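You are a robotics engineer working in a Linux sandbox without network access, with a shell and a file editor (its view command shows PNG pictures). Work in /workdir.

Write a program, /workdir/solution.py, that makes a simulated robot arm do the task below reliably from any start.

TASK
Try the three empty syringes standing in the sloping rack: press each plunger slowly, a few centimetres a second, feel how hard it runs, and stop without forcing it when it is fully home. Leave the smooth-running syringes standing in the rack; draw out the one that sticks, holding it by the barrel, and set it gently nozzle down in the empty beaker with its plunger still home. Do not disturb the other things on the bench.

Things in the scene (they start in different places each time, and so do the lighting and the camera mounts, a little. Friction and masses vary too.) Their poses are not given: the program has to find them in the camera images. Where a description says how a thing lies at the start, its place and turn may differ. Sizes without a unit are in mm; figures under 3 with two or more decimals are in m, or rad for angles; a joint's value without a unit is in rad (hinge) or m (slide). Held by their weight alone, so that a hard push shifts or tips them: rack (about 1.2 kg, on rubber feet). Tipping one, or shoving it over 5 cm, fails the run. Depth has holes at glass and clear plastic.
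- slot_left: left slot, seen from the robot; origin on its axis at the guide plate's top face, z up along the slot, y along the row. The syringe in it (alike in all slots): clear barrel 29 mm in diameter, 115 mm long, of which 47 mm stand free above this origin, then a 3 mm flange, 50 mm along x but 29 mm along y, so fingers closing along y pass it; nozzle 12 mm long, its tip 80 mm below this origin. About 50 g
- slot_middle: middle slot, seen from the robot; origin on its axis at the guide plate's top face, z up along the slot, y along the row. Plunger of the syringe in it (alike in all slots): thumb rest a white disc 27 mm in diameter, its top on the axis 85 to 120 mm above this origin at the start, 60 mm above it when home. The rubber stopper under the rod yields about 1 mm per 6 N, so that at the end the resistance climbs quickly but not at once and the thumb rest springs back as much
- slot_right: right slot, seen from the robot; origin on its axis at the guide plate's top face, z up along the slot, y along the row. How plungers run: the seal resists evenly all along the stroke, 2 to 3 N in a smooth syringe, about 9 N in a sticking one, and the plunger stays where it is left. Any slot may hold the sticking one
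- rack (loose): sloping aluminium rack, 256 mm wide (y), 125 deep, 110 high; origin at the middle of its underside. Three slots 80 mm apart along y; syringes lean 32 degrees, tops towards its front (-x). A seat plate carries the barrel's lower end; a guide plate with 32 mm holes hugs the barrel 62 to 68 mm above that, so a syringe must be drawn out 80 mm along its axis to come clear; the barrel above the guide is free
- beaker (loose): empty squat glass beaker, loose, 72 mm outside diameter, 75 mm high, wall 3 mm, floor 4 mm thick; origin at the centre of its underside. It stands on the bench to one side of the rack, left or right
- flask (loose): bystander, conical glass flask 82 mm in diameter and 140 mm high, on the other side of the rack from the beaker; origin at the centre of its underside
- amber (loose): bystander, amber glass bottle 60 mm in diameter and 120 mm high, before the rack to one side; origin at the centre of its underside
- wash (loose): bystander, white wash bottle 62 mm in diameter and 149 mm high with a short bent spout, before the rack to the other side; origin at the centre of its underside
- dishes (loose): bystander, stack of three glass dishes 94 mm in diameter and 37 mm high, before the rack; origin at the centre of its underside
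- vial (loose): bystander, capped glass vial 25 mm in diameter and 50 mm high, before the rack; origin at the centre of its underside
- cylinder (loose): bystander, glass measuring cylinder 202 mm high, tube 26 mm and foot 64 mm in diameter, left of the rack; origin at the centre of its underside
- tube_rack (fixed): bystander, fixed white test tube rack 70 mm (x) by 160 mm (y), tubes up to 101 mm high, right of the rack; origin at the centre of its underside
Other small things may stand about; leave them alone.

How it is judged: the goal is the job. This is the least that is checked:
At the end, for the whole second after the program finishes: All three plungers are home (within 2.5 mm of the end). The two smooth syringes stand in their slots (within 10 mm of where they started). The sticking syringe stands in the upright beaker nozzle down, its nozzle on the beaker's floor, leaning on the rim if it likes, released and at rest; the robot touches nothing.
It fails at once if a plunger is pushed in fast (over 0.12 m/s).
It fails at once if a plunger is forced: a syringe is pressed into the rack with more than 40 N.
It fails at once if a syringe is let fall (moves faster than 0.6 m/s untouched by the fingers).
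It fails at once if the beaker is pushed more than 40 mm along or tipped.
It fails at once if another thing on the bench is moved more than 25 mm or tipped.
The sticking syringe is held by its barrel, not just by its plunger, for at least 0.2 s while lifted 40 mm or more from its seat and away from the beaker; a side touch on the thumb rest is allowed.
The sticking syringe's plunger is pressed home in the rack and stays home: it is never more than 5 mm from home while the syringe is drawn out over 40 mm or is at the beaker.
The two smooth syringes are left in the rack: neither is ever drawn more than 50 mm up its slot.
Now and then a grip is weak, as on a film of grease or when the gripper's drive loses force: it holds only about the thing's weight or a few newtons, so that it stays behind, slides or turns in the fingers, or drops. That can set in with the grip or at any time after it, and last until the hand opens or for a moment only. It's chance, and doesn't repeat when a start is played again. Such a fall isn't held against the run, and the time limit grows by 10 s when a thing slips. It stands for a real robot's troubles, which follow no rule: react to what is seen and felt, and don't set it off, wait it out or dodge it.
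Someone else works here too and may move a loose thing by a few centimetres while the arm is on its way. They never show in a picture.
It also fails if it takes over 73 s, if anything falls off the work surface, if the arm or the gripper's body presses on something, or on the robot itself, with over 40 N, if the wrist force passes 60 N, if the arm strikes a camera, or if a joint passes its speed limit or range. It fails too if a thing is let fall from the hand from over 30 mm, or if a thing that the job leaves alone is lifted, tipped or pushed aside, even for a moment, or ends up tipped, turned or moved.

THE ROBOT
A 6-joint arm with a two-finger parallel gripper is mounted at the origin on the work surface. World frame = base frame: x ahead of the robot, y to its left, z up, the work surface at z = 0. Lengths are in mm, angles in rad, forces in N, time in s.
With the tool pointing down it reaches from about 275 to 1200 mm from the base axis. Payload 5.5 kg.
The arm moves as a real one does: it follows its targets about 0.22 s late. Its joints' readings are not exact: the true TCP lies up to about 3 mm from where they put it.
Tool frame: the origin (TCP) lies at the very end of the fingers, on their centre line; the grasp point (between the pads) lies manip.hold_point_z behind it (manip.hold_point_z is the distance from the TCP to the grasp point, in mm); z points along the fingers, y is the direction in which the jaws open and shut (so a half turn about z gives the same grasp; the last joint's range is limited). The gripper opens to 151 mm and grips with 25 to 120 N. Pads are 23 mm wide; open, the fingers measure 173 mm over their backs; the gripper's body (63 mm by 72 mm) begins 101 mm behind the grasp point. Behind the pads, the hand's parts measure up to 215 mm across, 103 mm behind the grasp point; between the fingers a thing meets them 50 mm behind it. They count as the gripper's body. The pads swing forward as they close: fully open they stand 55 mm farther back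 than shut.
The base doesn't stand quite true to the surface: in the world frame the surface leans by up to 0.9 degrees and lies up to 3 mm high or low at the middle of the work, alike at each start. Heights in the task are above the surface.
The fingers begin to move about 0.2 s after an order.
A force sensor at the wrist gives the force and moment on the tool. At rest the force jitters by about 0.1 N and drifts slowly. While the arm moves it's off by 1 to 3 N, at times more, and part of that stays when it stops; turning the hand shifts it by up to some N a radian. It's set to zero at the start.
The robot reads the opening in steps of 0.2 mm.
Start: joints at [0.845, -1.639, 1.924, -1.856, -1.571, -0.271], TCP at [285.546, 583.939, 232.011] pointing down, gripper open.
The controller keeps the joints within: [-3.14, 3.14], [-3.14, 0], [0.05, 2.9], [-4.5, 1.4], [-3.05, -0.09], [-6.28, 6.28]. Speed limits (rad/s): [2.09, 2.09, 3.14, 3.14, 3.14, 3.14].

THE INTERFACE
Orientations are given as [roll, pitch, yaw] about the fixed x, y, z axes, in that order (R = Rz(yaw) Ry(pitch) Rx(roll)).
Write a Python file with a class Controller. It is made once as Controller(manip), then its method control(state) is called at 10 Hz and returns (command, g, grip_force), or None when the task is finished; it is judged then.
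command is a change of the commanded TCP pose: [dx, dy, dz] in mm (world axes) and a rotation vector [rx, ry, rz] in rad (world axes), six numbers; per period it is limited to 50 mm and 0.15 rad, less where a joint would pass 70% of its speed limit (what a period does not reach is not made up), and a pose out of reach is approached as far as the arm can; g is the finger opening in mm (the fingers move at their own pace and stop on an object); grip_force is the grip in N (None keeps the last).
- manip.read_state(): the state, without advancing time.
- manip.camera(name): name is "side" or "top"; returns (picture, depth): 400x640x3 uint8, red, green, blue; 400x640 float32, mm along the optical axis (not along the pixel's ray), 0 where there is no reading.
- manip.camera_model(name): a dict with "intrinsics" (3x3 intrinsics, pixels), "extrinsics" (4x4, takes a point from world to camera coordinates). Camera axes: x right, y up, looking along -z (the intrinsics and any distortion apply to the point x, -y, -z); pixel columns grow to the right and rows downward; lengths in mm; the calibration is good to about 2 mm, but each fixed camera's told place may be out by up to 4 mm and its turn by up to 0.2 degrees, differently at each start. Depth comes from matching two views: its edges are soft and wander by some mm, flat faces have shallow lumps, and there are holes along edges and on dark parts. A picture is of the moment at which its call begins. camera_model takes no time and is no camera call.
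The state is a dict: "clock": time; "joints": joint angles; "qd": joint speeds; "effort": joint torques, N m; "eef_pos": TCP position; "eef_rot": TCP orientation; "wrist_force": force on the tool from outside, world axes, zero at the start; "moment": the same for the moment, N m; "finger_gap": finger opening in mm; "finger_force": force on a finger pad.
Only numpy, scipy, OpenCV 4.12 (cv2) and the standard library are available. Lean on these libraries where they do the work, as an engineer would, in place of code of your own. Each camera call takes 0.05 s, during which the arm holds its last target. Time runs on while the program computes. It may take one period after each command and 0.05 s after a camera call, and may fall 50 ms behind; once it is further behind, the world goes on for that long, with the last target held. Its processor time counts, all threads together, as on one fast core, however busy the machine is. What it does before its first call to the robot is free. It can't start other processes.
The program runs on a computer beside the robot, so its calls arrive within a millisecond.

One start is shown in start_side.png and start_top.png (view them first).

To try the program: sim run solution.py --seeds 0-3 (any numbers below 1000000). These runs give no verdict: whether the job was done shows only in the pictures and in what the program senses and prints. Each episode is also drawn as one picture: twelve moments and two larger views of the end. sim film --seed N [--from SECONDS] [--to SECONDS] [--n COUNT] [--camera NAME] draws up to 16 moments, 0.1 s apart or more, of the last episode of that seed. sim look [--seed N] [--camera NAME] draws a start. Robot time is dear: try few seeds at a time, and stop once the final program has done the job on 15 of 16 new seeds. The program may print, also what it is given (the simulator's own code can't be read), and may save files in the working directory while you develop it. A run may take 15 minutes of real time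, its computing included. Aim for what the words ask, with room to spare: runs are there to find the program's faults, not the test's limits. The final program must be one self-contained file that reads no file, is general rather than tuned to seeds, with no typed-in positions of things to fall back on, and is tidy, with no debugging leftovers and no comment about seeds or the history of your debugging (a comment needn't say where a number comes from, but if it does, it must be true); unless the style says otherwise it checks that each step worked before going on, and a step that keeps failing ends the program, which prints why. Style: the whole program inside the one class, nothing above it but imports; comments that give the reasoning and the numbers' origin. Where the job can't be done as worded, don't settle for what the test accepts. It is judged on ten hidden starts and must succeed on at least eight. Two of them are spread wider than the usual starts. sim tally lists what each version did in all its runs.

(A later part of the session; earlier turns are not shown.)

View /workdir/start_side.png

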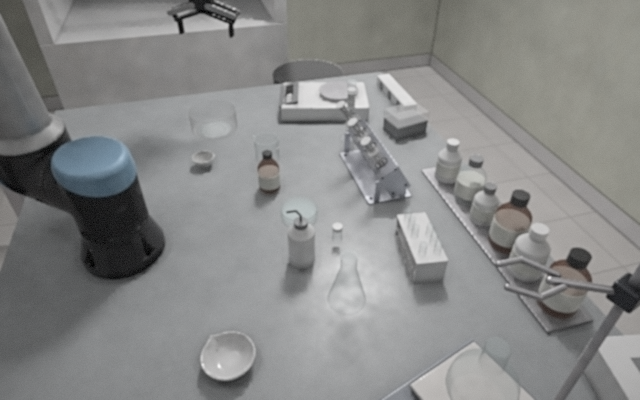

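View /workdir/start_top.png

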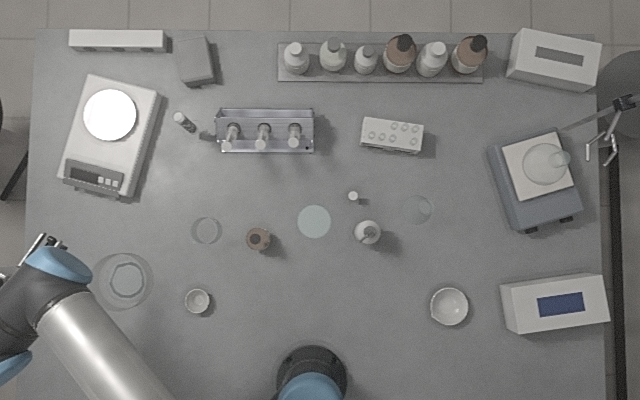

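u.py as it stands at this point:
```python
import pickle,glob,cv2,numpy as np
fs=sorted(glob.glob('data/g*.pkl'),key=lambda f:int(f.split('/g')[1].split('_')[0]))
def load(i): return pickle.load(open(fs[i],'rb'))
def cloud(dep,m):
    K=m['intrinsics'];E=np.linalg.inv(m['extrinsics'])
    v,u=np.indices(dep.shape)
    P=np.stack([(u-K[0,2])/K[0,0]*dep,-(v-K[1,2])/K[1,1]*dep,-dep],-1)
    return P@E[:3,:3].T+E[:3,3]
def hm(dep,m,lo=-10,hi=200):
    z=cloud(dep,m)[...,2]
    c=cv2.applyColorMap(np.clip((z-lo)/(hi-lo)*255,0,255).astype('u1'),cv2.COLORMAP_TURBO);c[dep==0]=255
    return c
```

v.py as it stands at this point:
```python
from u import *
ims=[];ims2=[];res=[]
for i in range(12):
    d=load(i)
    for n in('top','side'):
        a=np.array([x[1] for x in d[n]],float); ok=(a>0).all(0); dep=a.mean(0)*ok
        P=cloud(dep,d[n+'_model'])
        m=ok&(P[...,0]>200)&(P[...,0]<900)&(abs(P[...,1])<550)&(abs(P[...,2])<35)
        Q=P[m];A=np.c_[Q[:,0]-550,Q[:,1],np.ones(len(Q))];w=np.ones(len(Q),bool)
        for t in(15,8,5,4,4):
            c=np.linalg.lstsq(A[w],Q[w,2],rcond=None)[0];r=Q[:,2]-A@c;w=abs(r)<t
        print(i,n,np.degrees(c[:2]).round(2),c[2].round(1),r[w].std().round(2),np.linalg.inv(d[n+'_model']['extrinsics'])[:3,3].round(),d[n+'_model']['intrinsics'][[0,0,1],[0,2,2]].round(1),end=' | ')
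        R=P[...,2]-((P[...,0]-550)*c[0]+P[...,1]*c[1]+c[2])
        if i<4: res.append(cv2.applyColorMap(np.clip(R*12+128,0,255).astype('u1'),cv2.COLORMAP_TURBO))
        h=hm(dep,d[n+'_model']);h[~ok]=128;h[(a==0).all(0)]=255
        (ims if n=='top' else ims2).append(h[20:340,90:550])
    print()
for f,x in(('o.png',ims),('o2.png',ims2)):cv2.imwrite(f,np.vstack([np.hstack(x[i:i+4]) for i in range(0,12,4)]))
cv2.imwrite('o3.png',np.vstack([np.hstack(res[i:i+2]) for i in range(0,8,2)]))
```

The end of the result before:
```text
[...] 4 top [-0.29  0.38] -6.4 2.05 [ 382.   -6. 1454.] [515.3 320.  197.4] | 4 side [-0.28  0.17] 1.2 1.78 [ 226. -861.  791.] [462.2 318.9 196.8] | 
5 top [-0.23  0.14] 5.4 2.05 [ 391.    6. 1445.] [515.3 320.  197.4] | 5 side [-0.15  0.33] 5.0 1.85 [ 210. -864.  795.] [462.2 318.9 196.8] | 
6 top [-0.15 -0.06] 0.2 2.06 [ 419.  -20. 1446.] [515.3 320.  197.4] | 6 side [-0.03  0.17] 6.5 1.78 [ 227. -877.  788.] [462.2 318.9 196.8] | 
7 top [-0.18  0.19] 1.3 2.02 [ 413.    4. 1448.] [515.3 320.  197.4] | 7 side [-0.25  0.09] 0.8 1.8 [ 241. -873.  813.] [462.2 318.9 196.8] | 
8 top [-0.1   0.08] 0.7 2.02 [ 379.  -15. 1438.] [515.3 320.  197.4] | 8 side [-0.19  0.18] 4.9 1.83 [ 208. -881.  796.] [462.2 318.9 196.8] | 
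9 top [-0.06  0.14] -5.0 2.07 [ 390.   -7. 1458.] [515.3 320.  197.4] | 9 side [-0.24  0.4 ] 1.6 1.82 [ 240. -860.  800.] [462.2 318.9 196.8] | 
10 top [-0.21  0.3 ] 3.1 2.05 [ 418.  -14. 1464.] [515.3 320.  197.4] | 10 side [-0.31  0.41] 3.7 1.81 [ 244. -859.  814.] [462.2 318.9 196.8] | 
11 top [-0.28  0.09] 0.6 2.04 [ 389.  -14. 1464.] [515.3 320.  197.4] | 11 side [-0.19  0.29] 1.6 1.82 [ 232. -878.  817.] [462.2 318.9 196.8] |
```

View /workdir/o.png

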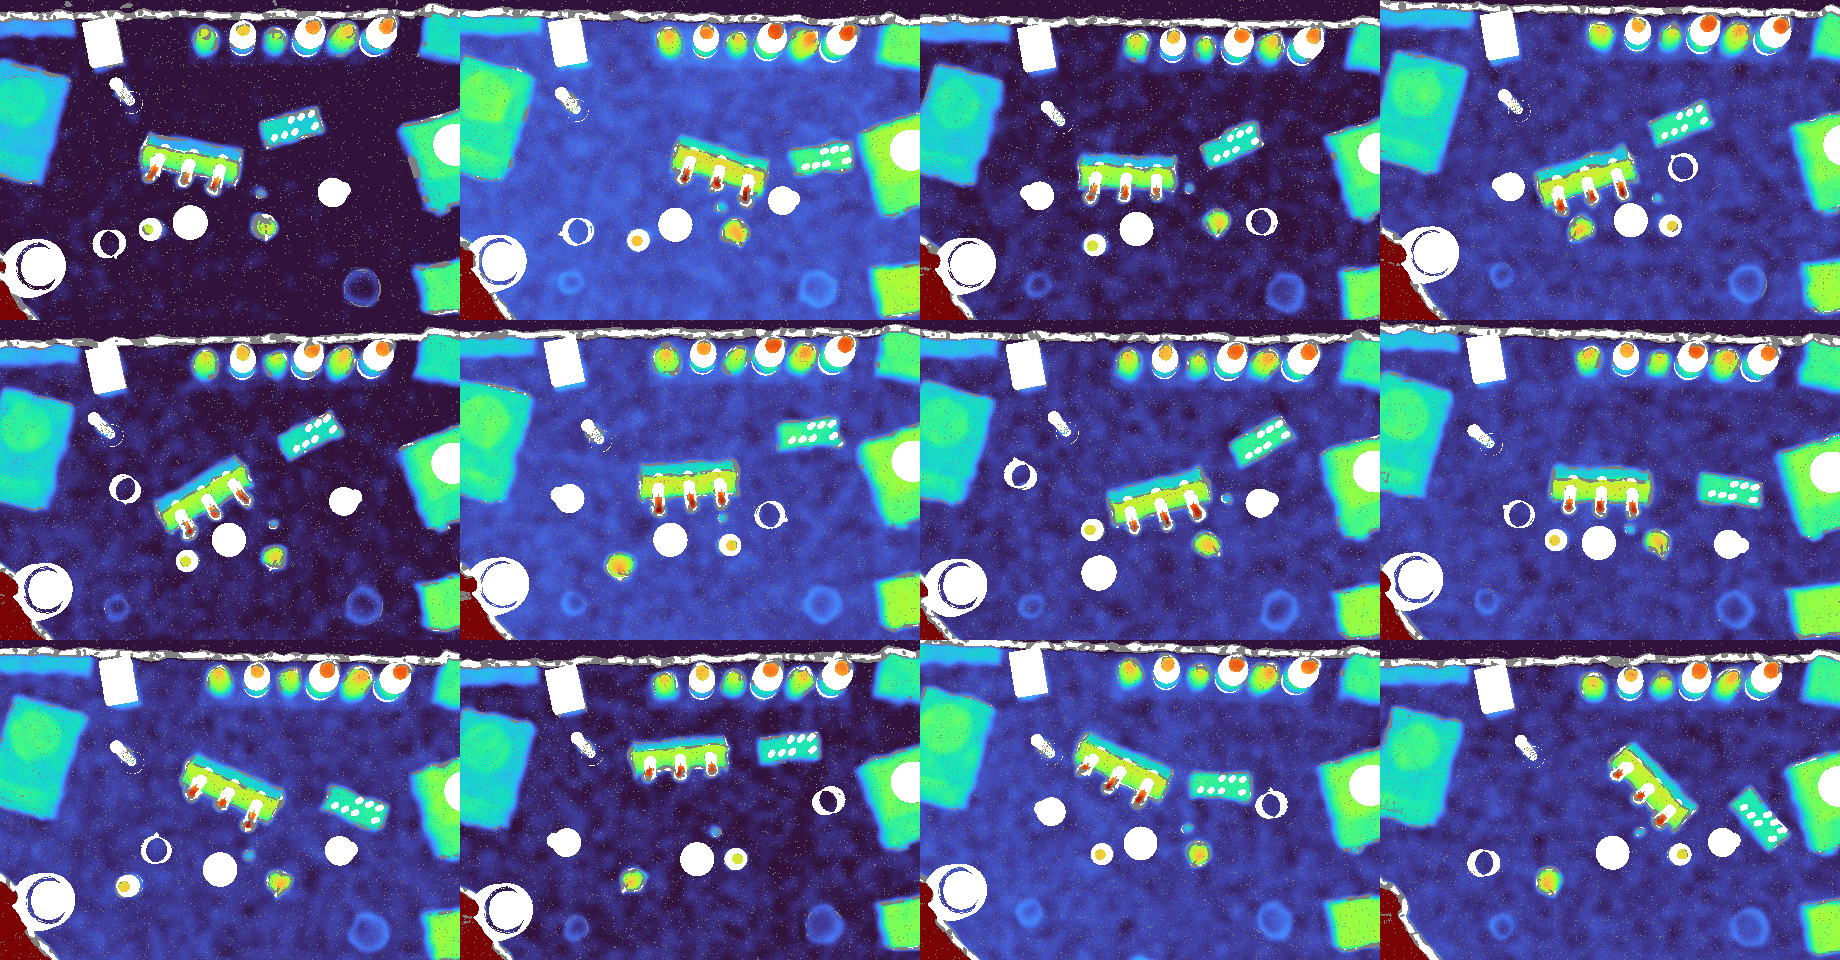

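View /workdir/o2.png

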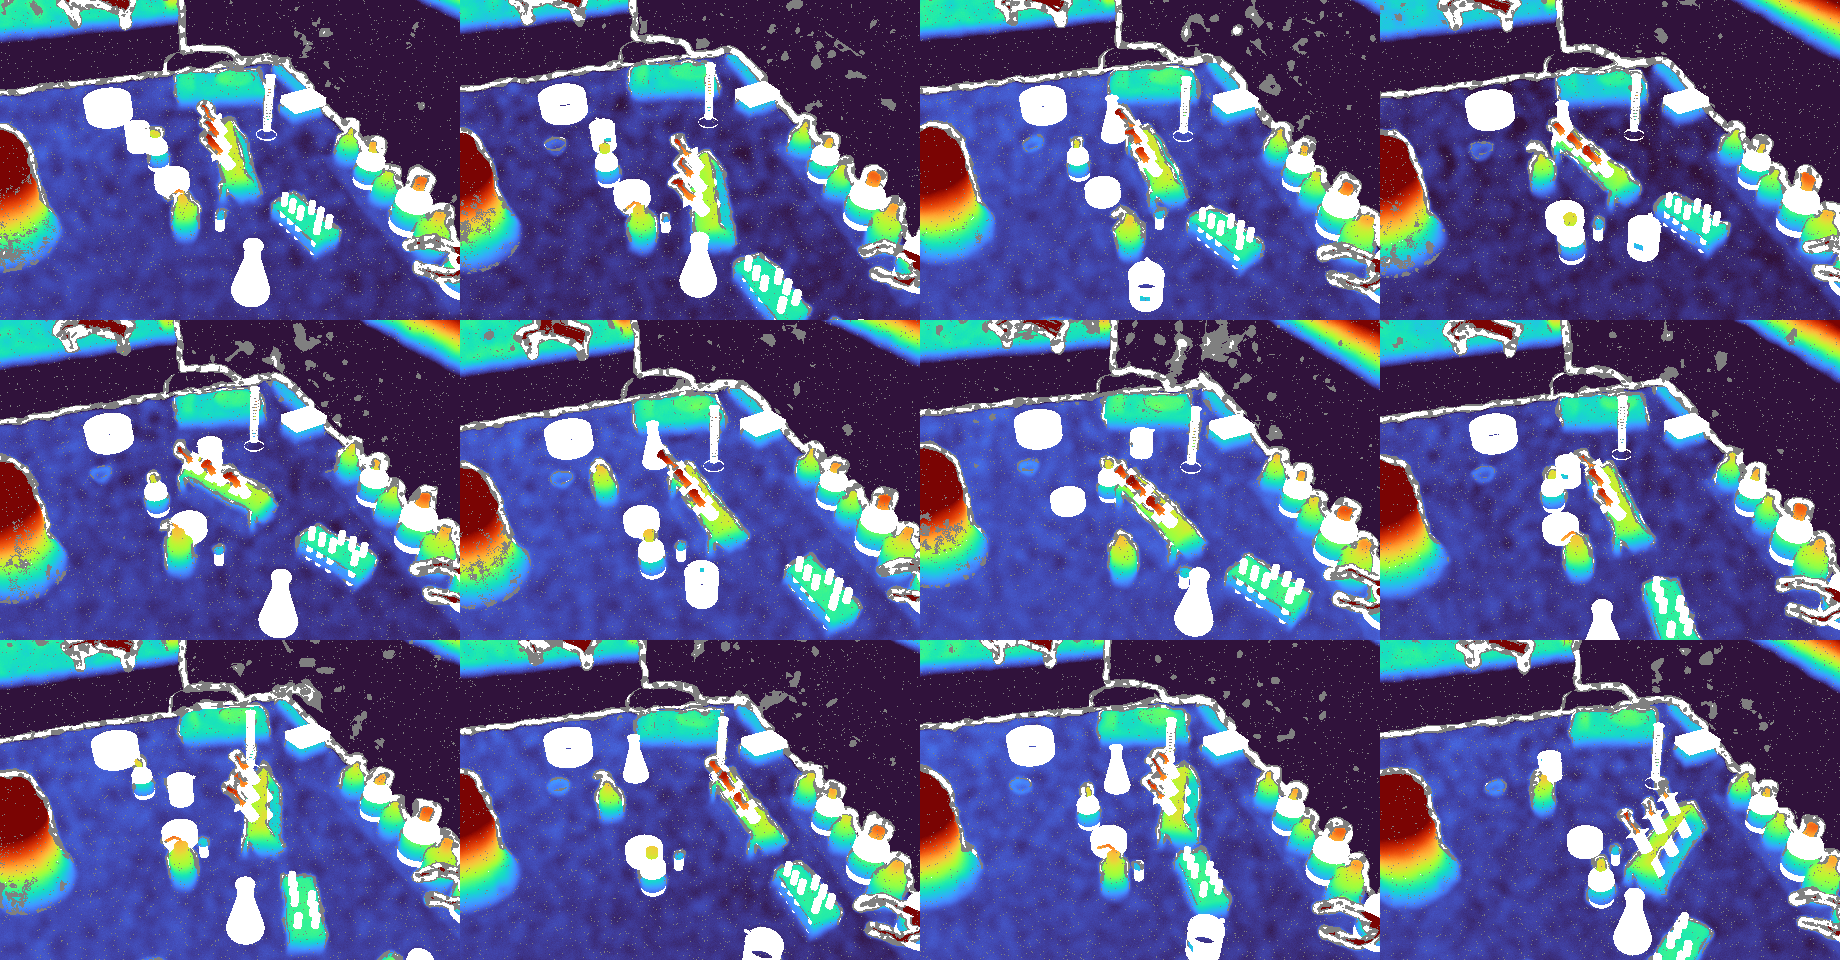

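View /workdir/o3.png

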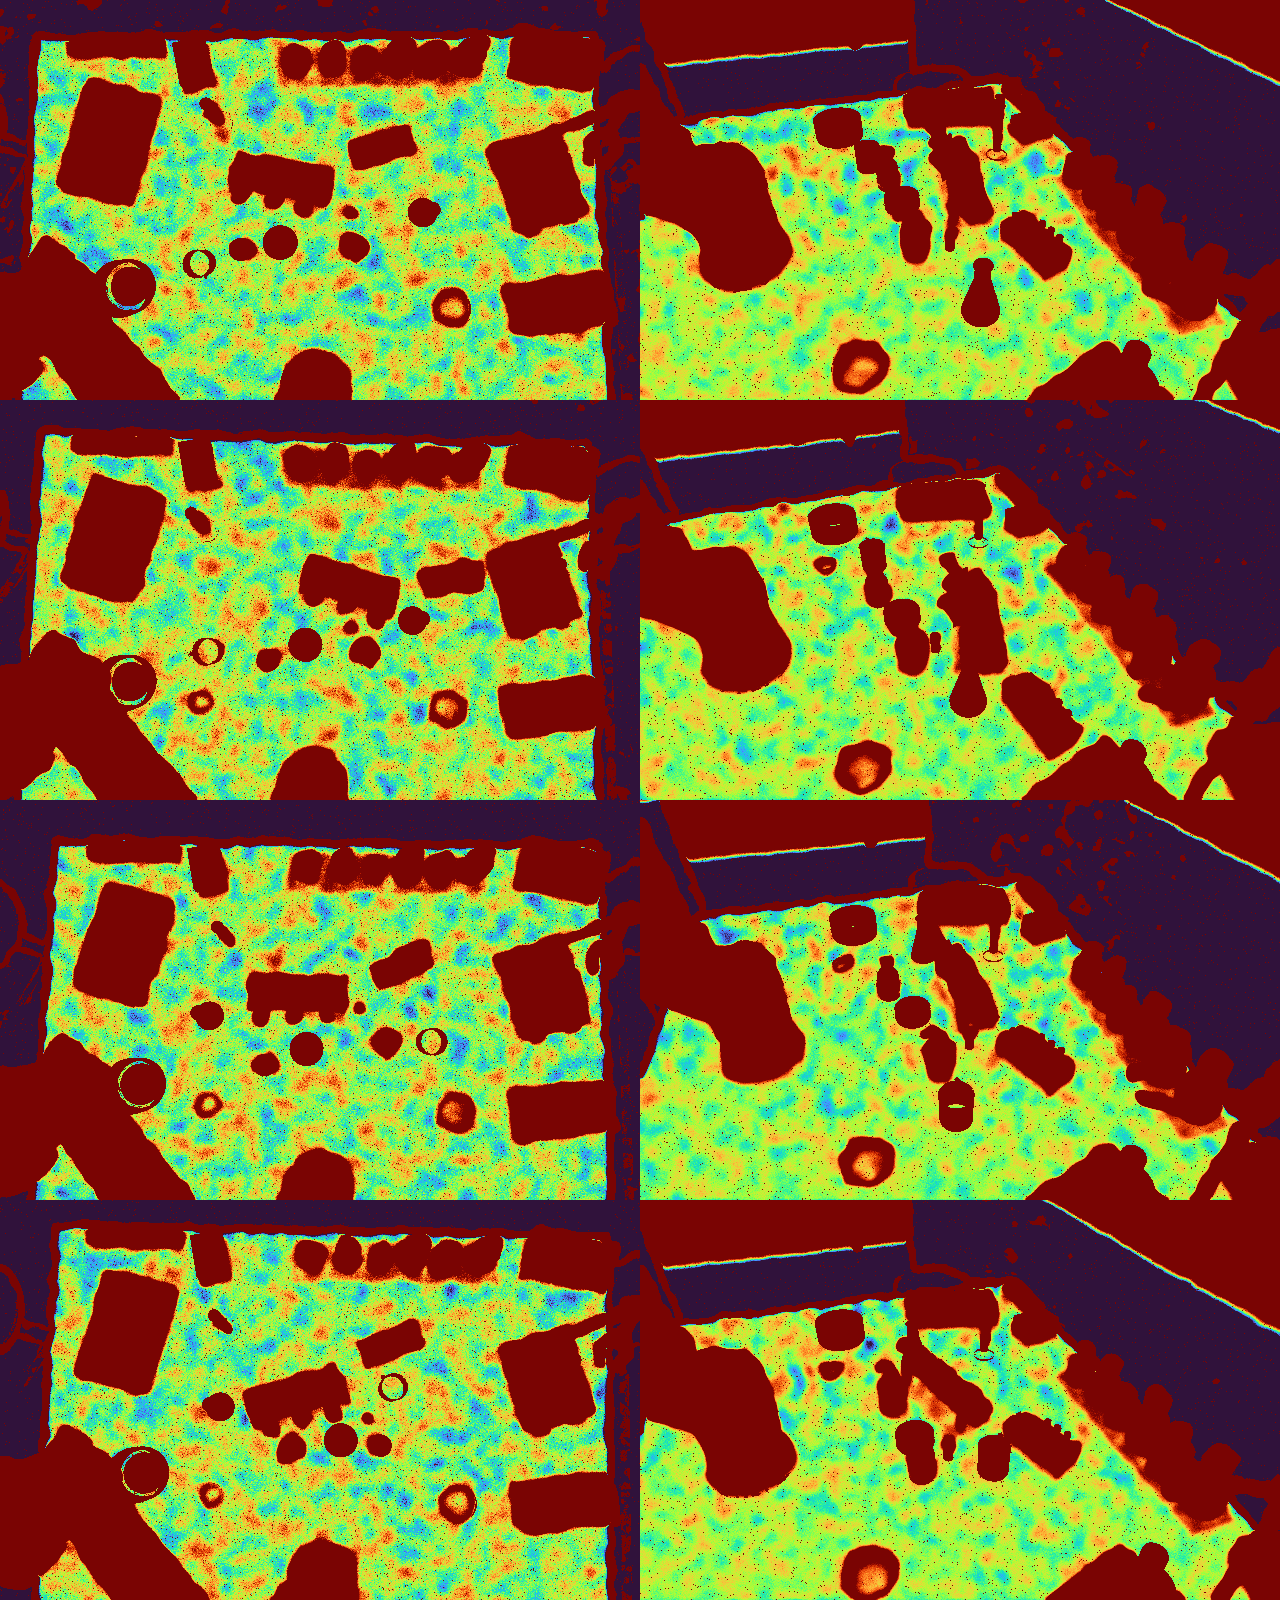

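```bash
cd /workdir; cat > v.py <<'E'
from u import *
C={2:(550,30),4:(540,60),11:(690,-110),9:(770,0)}
rows=[]
for i,c in C.items():
    d=load(i);r=[]
    for n in('top','side'):
        m=d[n+'_model'];p=m['extrinsics']@np.r_[c[0]+50,c[1],100,1];K=m['intrinsics']
        u=int(K[0,2]+K[0,0]*p[0]/-p[2]);v=int(K[1,2]+K[1,1]*p[1]/p[2])
        a=np.array([x[1] for x in d[n]],float); ok=(a>0).all(0); dep=a.mean(0)*ok
        h=hm(dep,m);h[~ok]=128;h[(a==0).all(0)]=255
        im=np.mean([k[0] for k in d[n]],0).astype('u1')[...,::-1]
        r+=[x[v-55:v+55,u-60:u+60] for x in(im,h)]
    rows.append(np.hstack(r))
cv2.imwrite('o.png',cv2.resize(np.vstack(rows),None,fx=4,fy=4,interpolation=0))
E
python3 v.py
```

View /workdir/o.png

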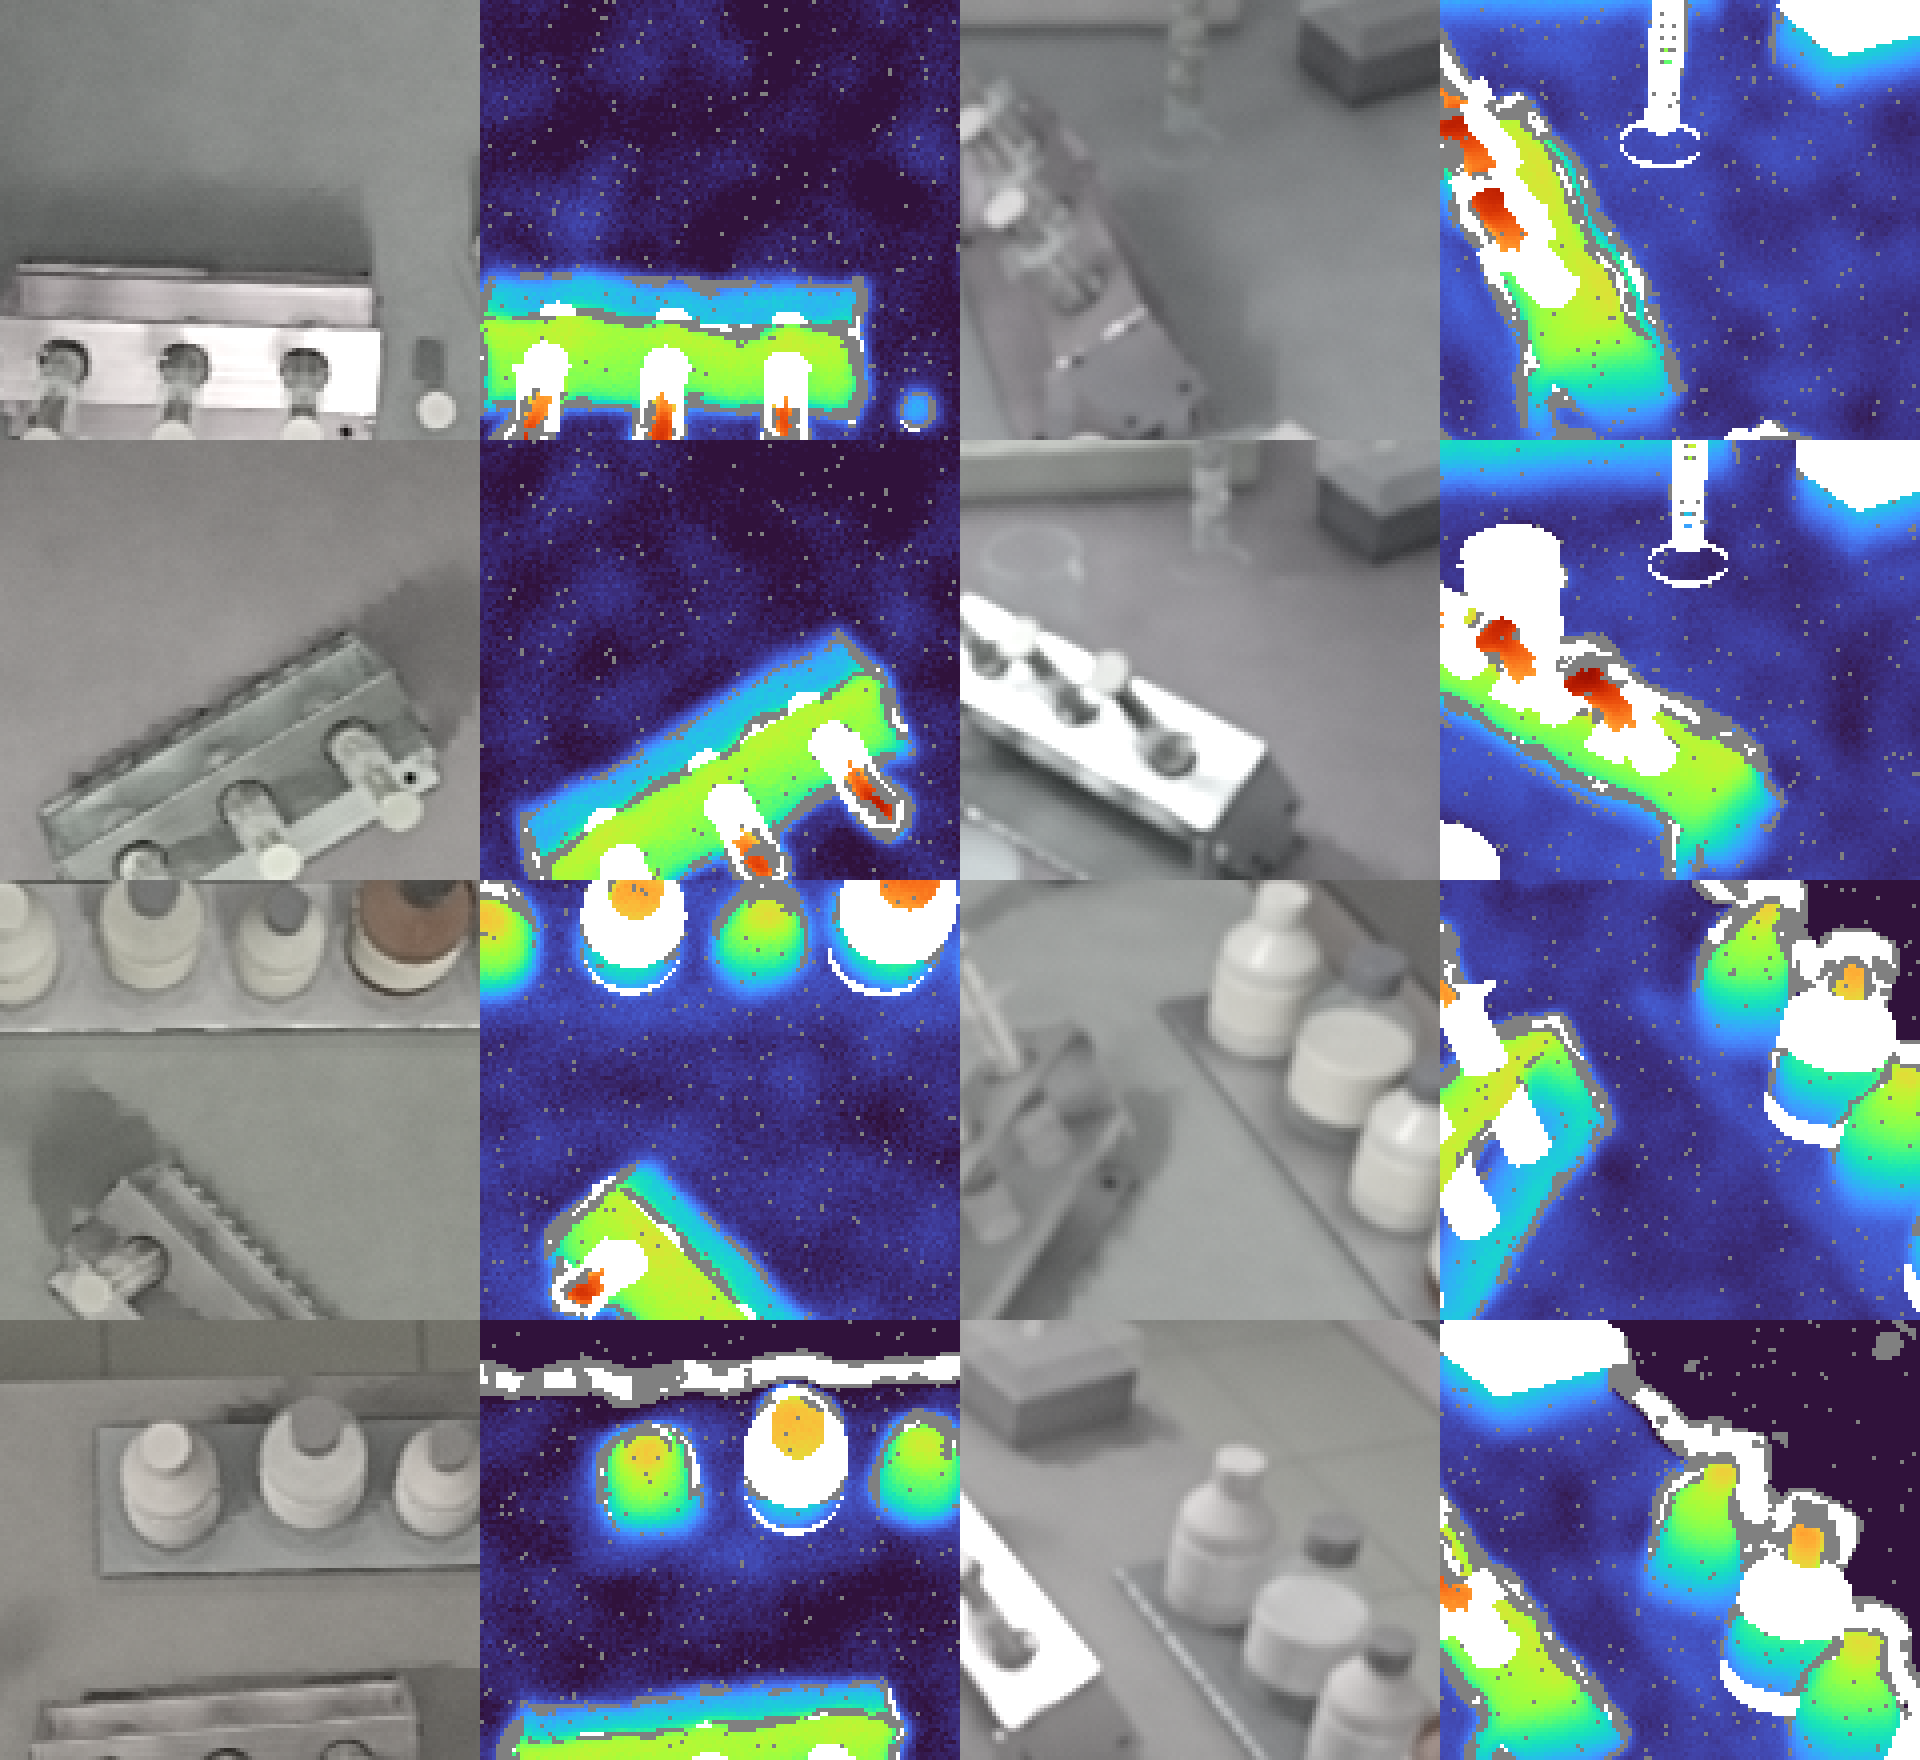

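```bash
cd /workdir; cat > p.py <<'E'
from u import *
import time
T=np.radians(32);H=93.
def view(d,n):
    a=np.array([x[1] for x in d[n]],'f4');m=d[n+'_model'];cnt=(a>0).sum(0);dep=a.sum(0)/np.maximum(cnt,1)
    P=cloud(dep,m);eye=np.linalg.inv(m['extrinsics'])[:3,3]
    k=(cnt>0)&(abs(P[...,2])<25)&(P[...,0]>200)&(P[...,0]<900)&(abs(P[...,1])<500)
    dep=dep*np.median(eye[2]/(eye[2]-P[k][:,2]));P=cloud(dep,m)
    return dict(eye=eye,M=m['intrinsics']@np.diag([1,-1,-1])@m['extrinsics'][:3],dep=dep.astype('f4'),hole=cv2.GaussianBlur((cnt==0).astype('f4'),(0,0),.6),P=P,ok=cnt>0,rgb=np.mean([k[0] for k in d[n]],0).astype('f4')[...,::-1])
def frame(yaw):
    c,s=np.cos(yaw),np.sin(yaw)
    return np.array([[c,-s,0],[s,c,0],[0,0,1]])@np.array([[np.cos(T),0,-np.sin(T)],[0,1,0],[np.sin(T),0,np.cos(T)]])
def samp(v,img,W):
    q=W@v['M'][:,:3].T+v['M'][:,3];uv=(q[...,:2]/q[...,2:]).astype('f4')
    return cv2.remap(img,uv,None,cv2.INTER_LINEAR),q[...,2]
def outline(v,pose,H):
    R=frame(pose[2]);o=np.r_[pose[:2],H];I=[];O=[]
    for y in(-80,0,80):
        e=R.T@(v['eye']-o)-[0,y,0];a0=np.arctan2(e[1],e[0])
        for a,s in [(a0+t,0) for t in np.linspace(-1.57,1.57,11)]+[(a0+t,s) for t in(-1.57,1.57) for s in(5,10,15,20,25)]:
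            n=np.array([np.cos(a),np.sin(a),0]);c=np.array([0,y,s])
            I.append(c+n*12.5);O.append(c+n*16.5)
    return np.array(I),np.array(O)
def place(L,poses,H):
    R=np.array([frame(y) for y in poses[:,2]])
    return L@R.transpose(0,2,1)+np.c_[poses[:,:2],np.full(len(poses),H)][:,None]
def fit(v,pose,H,sp=8):
    while sp>.2:
        g=np.linspace(-1,1,7);G=np.stack(np.meshgrid(g,g,g),-1).reshape(-1,3)*[sp,sp,sp/100]+pose
        I,O=outline(v,pose,H)
        s=(samp(v,v['hole'],place(I,G,H))[0]-samp(v,v['hole'],place(O,G,H))[0]).mean(1)
        pose=G[s.argmax()];sp/=2.5
    return pose,s.max()
def coarse(v):
    z=v['P'][...,2];pl=v['ok']&(z>78)&(z<112)
    c=(cv2.dilate(pl.astype('u1'),np.ones((13,13)))>0)&(v['hole']>.9);c[1::2]=0;c[:,1::2]=0
    vv,uu=np.nonzero(c);r=np.c_[uu,vv,np.ones(len(uu))]@np.linalg.inv(v['M'][:,:3]).T
    W=v['eye']+r*((H-v['eye'][2])/r[:,2:]);W=W[(abs(W[:,1])<350)&(W[:,0]<900)]
    best=(-9,)
    L=np.array([[x,y,0] for x in(-15,0,15) for y in(-115,-105,-50,-40,-30,30,40,50,105,115)]);B=np.array([[x,y,0] for x in(-8,8) for y in(-88,-72,-8,8,72,88)])
    for yaw in np.radians(np.arange(-80,81,4)):
        R=frame(yaw);dm,dz=samp(v,v['dep'],L@R.T+W[:,None])
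        s=np.clip(1-((dm-dz)/12)**2,0,1).mean(1)+samp(v,v['hole'],B@R.T+W[:,None])[0].mean(1)
        if s.max()>best[0]:best=(s.max(),np.r_[W[s.argmax(),:2],yaw])
    return best
if __name__=='__main__':
  ims=[];acc={'top':[],'side':[]}
  for i in range(12):
    d=load(i);t=view(d,'top');s=view(d,'side');c,p=coarse(t);pt,a=fit(t,p,H);ps,b=fit(s,pt,H,14)
    o=[]
    for n,v,pp in(('top',t,pt),('side',s,ps)):
        L=np.array([[x,y,0] for x in(-10,0,10) for y in(-110,-50,-40,-30,30,40,50,110)]);W=place(L,pp[None],H)
        Pm=samp(v,v['P'].astype('f4'),W)[0][0];o.append(np.median((Pm-W[0])@frame(pp[2])[:,2]))
        X,Y=np.meshgrid(np.arange(100,-100,-.5),np.arange(160,-160,-.5),indexing='ij')
        W=np.stack([X,Y,0*X],-1)@frame(pp[2]).T+np.r_[pp[:2],H]
        acc[n].append(samp(v,v['rgb'],W)[0])
    print(i,round(c,2),pt.round(2),round(a,2),(ps-pt).round(3),round(b,2),np.round(o,1))
  cv2.imwrite('o.png',np.hstack([np.mean(acc[n],0) for n in acc]))
E
python3 p.py
```

View /workdir/o.png

```text
0 1.85 [ 5.4066e+02  9.0080e+01 -1.9000e-01] 0.61 [-5.787e+00  6.108e+00 -1.000e-03] 0.46 [  4.8 642.2]
1 1.82 [ 5.2789e+02 -9.0520e+01 -2.8000e-01] 0.64 [-3.5470e+00  1.0573e+01  1.0000e-03] 0.53 [  6.2 273. ]
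2 1.87 [ 5.0558e+02  6.6290e+01 -3.0000e-02] 0.65 [-7.47e-01  7.28e+00  7.00e-03] 0.39 [  5.7 520.6]
3 1.84 [4.7163e+02 7.2510e+01 3.2000e-01] 0.64 [-1.12   5.966 -0.009] 0.43 [  4.  495.7]
4 1.91 [499.    60.99   0.51] 0.63 [ 2.352 -5.787  0.008] 0.54 [  2.9 850.5]
5 1.9 [ 5.2443e+02 -7.4400e+00  7.0000e-02] 0.63 [ 1.045e+00  8.646e+00 -7.000e-03] 0.37 [  4.8 789.6]
6 1.9 [ 4.9299e+02 -4.2170e+01  2.9000e-01] 0.65 [-9.722  7.101  0.147] 0.33 [  4.7 545. ]
7 1.7 [ 5.163e+02  3.280e+00 -2.000e-02] 0.64 [-3.099e+00  2.113e+00 -1.000e-03] 0.43 [  7.2 743.5]
8 1.84 [ 5.6539e+02  1.3210e+01 -4.0000e-01] 0.64 [-2.8000e+00  1.4239e+01  3.0000e-03] 0.5 [ 5.1 13.5]
9 1.84 [6.6691e+02 1.4120e+01 4.0000e-02] 0.63 [-1.0214e+01  7.2870e+00  1.0000e-02] 0.43 [  1.8 627.4]
10 1.89 [ 6.0302e+02  6.3340e+01 -4.0000e-01] 0.61 [-1.5680e+00  1.6673e+01 -1.0000e-03] 0.44 [3.3 7.7]
11 1.8 [578.42 -99.83  -0.81] 0.62 [ 5.2940e+00  1.2761e+01 -3.0000e-03] 0.61 [7.1 2.3]
[ WARN:0@2.003] global loadsave.cpp:1063 imwrite_ Unsupported depth image for selected encoder is fallbacked to CV_8U.
```

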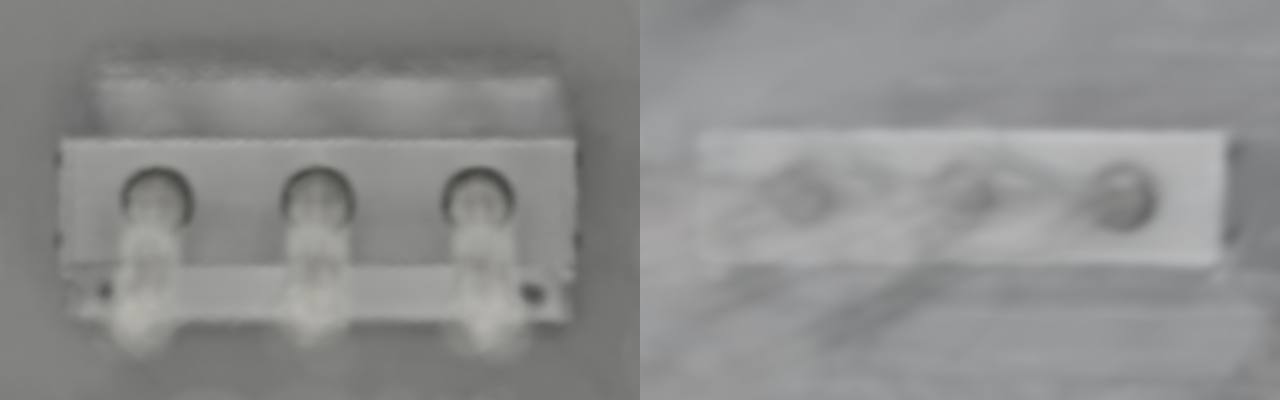

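```bash
cd /workdir; cat > k.py <<'E'
from p import *
from scipy.spatial.transform import Rotation as Rot
np.set_printoptions(suppress=True,precision=3)
s=load(0)['state'];q=s['joints']
M=Rot.from_euler('ZYZY'[:2],[q[0],q[1:4].sum()]);W=M*Rot.from_euler('ZY',[-q[4],q[5]])
R=Rot.from_euler('xyz',s['eef_rot']);print((W.inv()*R).as_matrix())
w=Rot.from_euler('z',q[0]).apply([612.7*np.cos(q[1])+571.55*np.cos(q[1]+q[2]),174.15,180.7-612.7*np.sin(q[1])-571.55*np.sin(q[1]+q[2])])+M.apply([0,0,-119.85])
print(R.inv().apply(s['eef_pos']-w))
def btemp(v,c):
    g=np.arange(-66,67,2.5);G=np.stack(np.meshgrid(g,g),-1).reshape(-1,2)
    sl=(v['eye'][:2]-c)/(v['eye'][2]-37.5);a=G-37.5*sl;b=G+37.5*sl
    t=np.clip(-(a@sl)/(75*sl@sl+1e-9),0,1);near=np.linalg.norm(a+t[:,None]*(b-a),axis=1);far=np.maximum(np.linalg.norm(a,axis=1),np.linalg.norm(b,axis=1))
    L=np.c_[G,np.full(len(G),37.5)]
    return L[(near<36)&(far>33)],L[(near>36)&(near<42)],L[far<33]
for i in range(12):
    d=load(i);v=view(d,'top');sv=view(d,'side')
    n,lab,st,cen=cv2.connectedComponentsWithStats((v['hole']<.15).astype('u1'),connectivity=4)
    out=[]
    for k in range(1,n):
        if 40<st[k,4]<700:
            c=np.median(v['P'][lab==k],0)
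            if abs(c[2])>15:continue
            c=c[:2]+(v['eye'][:2]-c[:2])*37.5/v['eye'][2];r=[]
            for vv in(v,sv):
              for sp in(12,4,1.3):
                g=np.linspace(-sp,sp,7);G=np.stack(np.meshgrid(g,g,[0]),-1).reshape(-1,3)+np.r_[c,0]
                a,b,e=[samp(vv,vv['hole'],L+G[:,None])[0].mean(1) if len(L) else 0 for L in btemp(vv,c)]
                sc=a-(b+e)/2 if vv is v else a-b;c=G[sc.argmax(),:2]
              r+=[c,sc.max().round(2)]
            print(i,st[k,4],r[0],r[1],r[2]-r[0],r[3])
    c,p=coarse(v);pt,a=fit(v,p,98.5);ps,b=fit(sv,pt,98.5,10);print('   rack',pt,ps-pt,round(b,2))
E
python3 k.py
```

```text
[[-0. -1.  0.]
 [-0.  0.  1.]
 [-1.  0. -0.]]
[ -0.424   0.038 399.008]
0 308 [331.315 311.353] 0.73 [-3.1 17.3] 0.64
0 91 [251.06  544.529] 0.27 [-17.3  17.3] 0.02
0 46 [226.874 499.362] 0.12 [-5.333 17.3  ] 0.41
   rack [540.028  89.654  -0.19 ] [-7.68  -1.099 -0.001] 0.47
1 328 [357.536 289.866] 0.68 [-3.1 13.3] 0.66
1 46 [310.757 495.35 ] 0.09 [-4.  11.1] 0.46
1 84 [250.753 535.719] 0.07 [-9.333 -8.   ] 0.01
1 50 [229.073 497.772] 0.14 [-5.333 17.3  ] 0.41
   rack [527.213 -90.088  -0.281] [-5.013  4.667  0.   ] 0.53
2 318 [ 392.489 -302.436] 0.71 [3.1 8. ] 0.73
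   rack [504.934  66.143  -0.028] [-2.085  0.645  0.004] 0.38
3 332 [ 519.274 -187.434] 0.67 [-0.433  8.9  ] 0.76
   rack [471.177  72.23    0.313] [-3.333 -0.619  0.001] 0.44
4 286 [535.104 288.395] 0.72 [12.  17.3] 0.53
4 89 [242.856 544.701] 0.2 [-17.3  14.7] 0.37
4 48 [224.276 492.893] 0.11 [ 0.    16.867] 0.42
   rack [498.258  60.669   0.511] [  0.971 -12.304   0.001] 0.54
5 332 [ 444.957 -228.317] 0.68 [1.767 8.867] 0.77
   rack [523.862  -7.371   0.066] [-1.163  2.576 -0.001] 0.38
6 262 [567.161 339.67 ] 0.73 [ 0.433 -6.7  ] 0.79
6 48 [305.21  499.263] 0.09 [0.9 1.3] 0.44
6 85 [277.508 544.508] 0.24 [17.3 17.3] 0.02
6 45 [223.809 485.083] 0.12 [ 1.333 17.3  ] 0.4
   rack [492.529 -42.365   0.282] [ 0.715  4.453 -0.007] 0.34
7 349 [451.295 225.966] 0.66 [ 0.433 15.967] 0.62
7 44 [308.536 506.23 ] 0.1 [-4.    -9.767] 0.47
7 100 [241.578 532.615] 0.19 [-17.3   6.7] 0.39
7 49 [229.332 484.852] 0.1 [-7.1 17.3] 0.45
   rack [515.763   3.251  -0.025] [-4.667 -3.824  0.002] 0.43
8 344 [408.655 208.029] 0.68 [-5.333 -5.3  ] 0.76
8 122 [256.831 541.301] 0.27 [-17.3 -17.3] 0.0
8 44 [225.566 483.855] 0.11 [-8.  17.3] 0.39
   rack [564.607  13.18   -0.395] [-4.837  7.285  0.003] 0.51
9 245 [ 548.727 -393.061] 0.76 [-6.667  7.1  ] 0.78
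9 145 [304.38  538.364] 0.17 [ -3.567 -14.7  ] 0.47
9 47 [233.96  488.021] 0.11 [-15.567  -2.7  ] 0.45
   rack [665.503  14.037   0.048] [-12.219   1.115   0.003] 0.45
10 269 [ 525.515 -353.715] 0.74 [ 0.9   11.133] 0.74
10 46 [309.467 508.829] 0.1 [-4.9    9.333] 0.46
10 89 [243.715 537.747] 0.21 [-17.3 -17.3] 0.26
   rack [602.362  63.07   -0.395] [-3.547  9.637  0.002] 0.45
11 276 [381.115 357.604] 0.74 [7.1   2.633] 0.63
   rack [577.576 -99.327  -0.814] [3.653 6.667 0.002] 0.62
```

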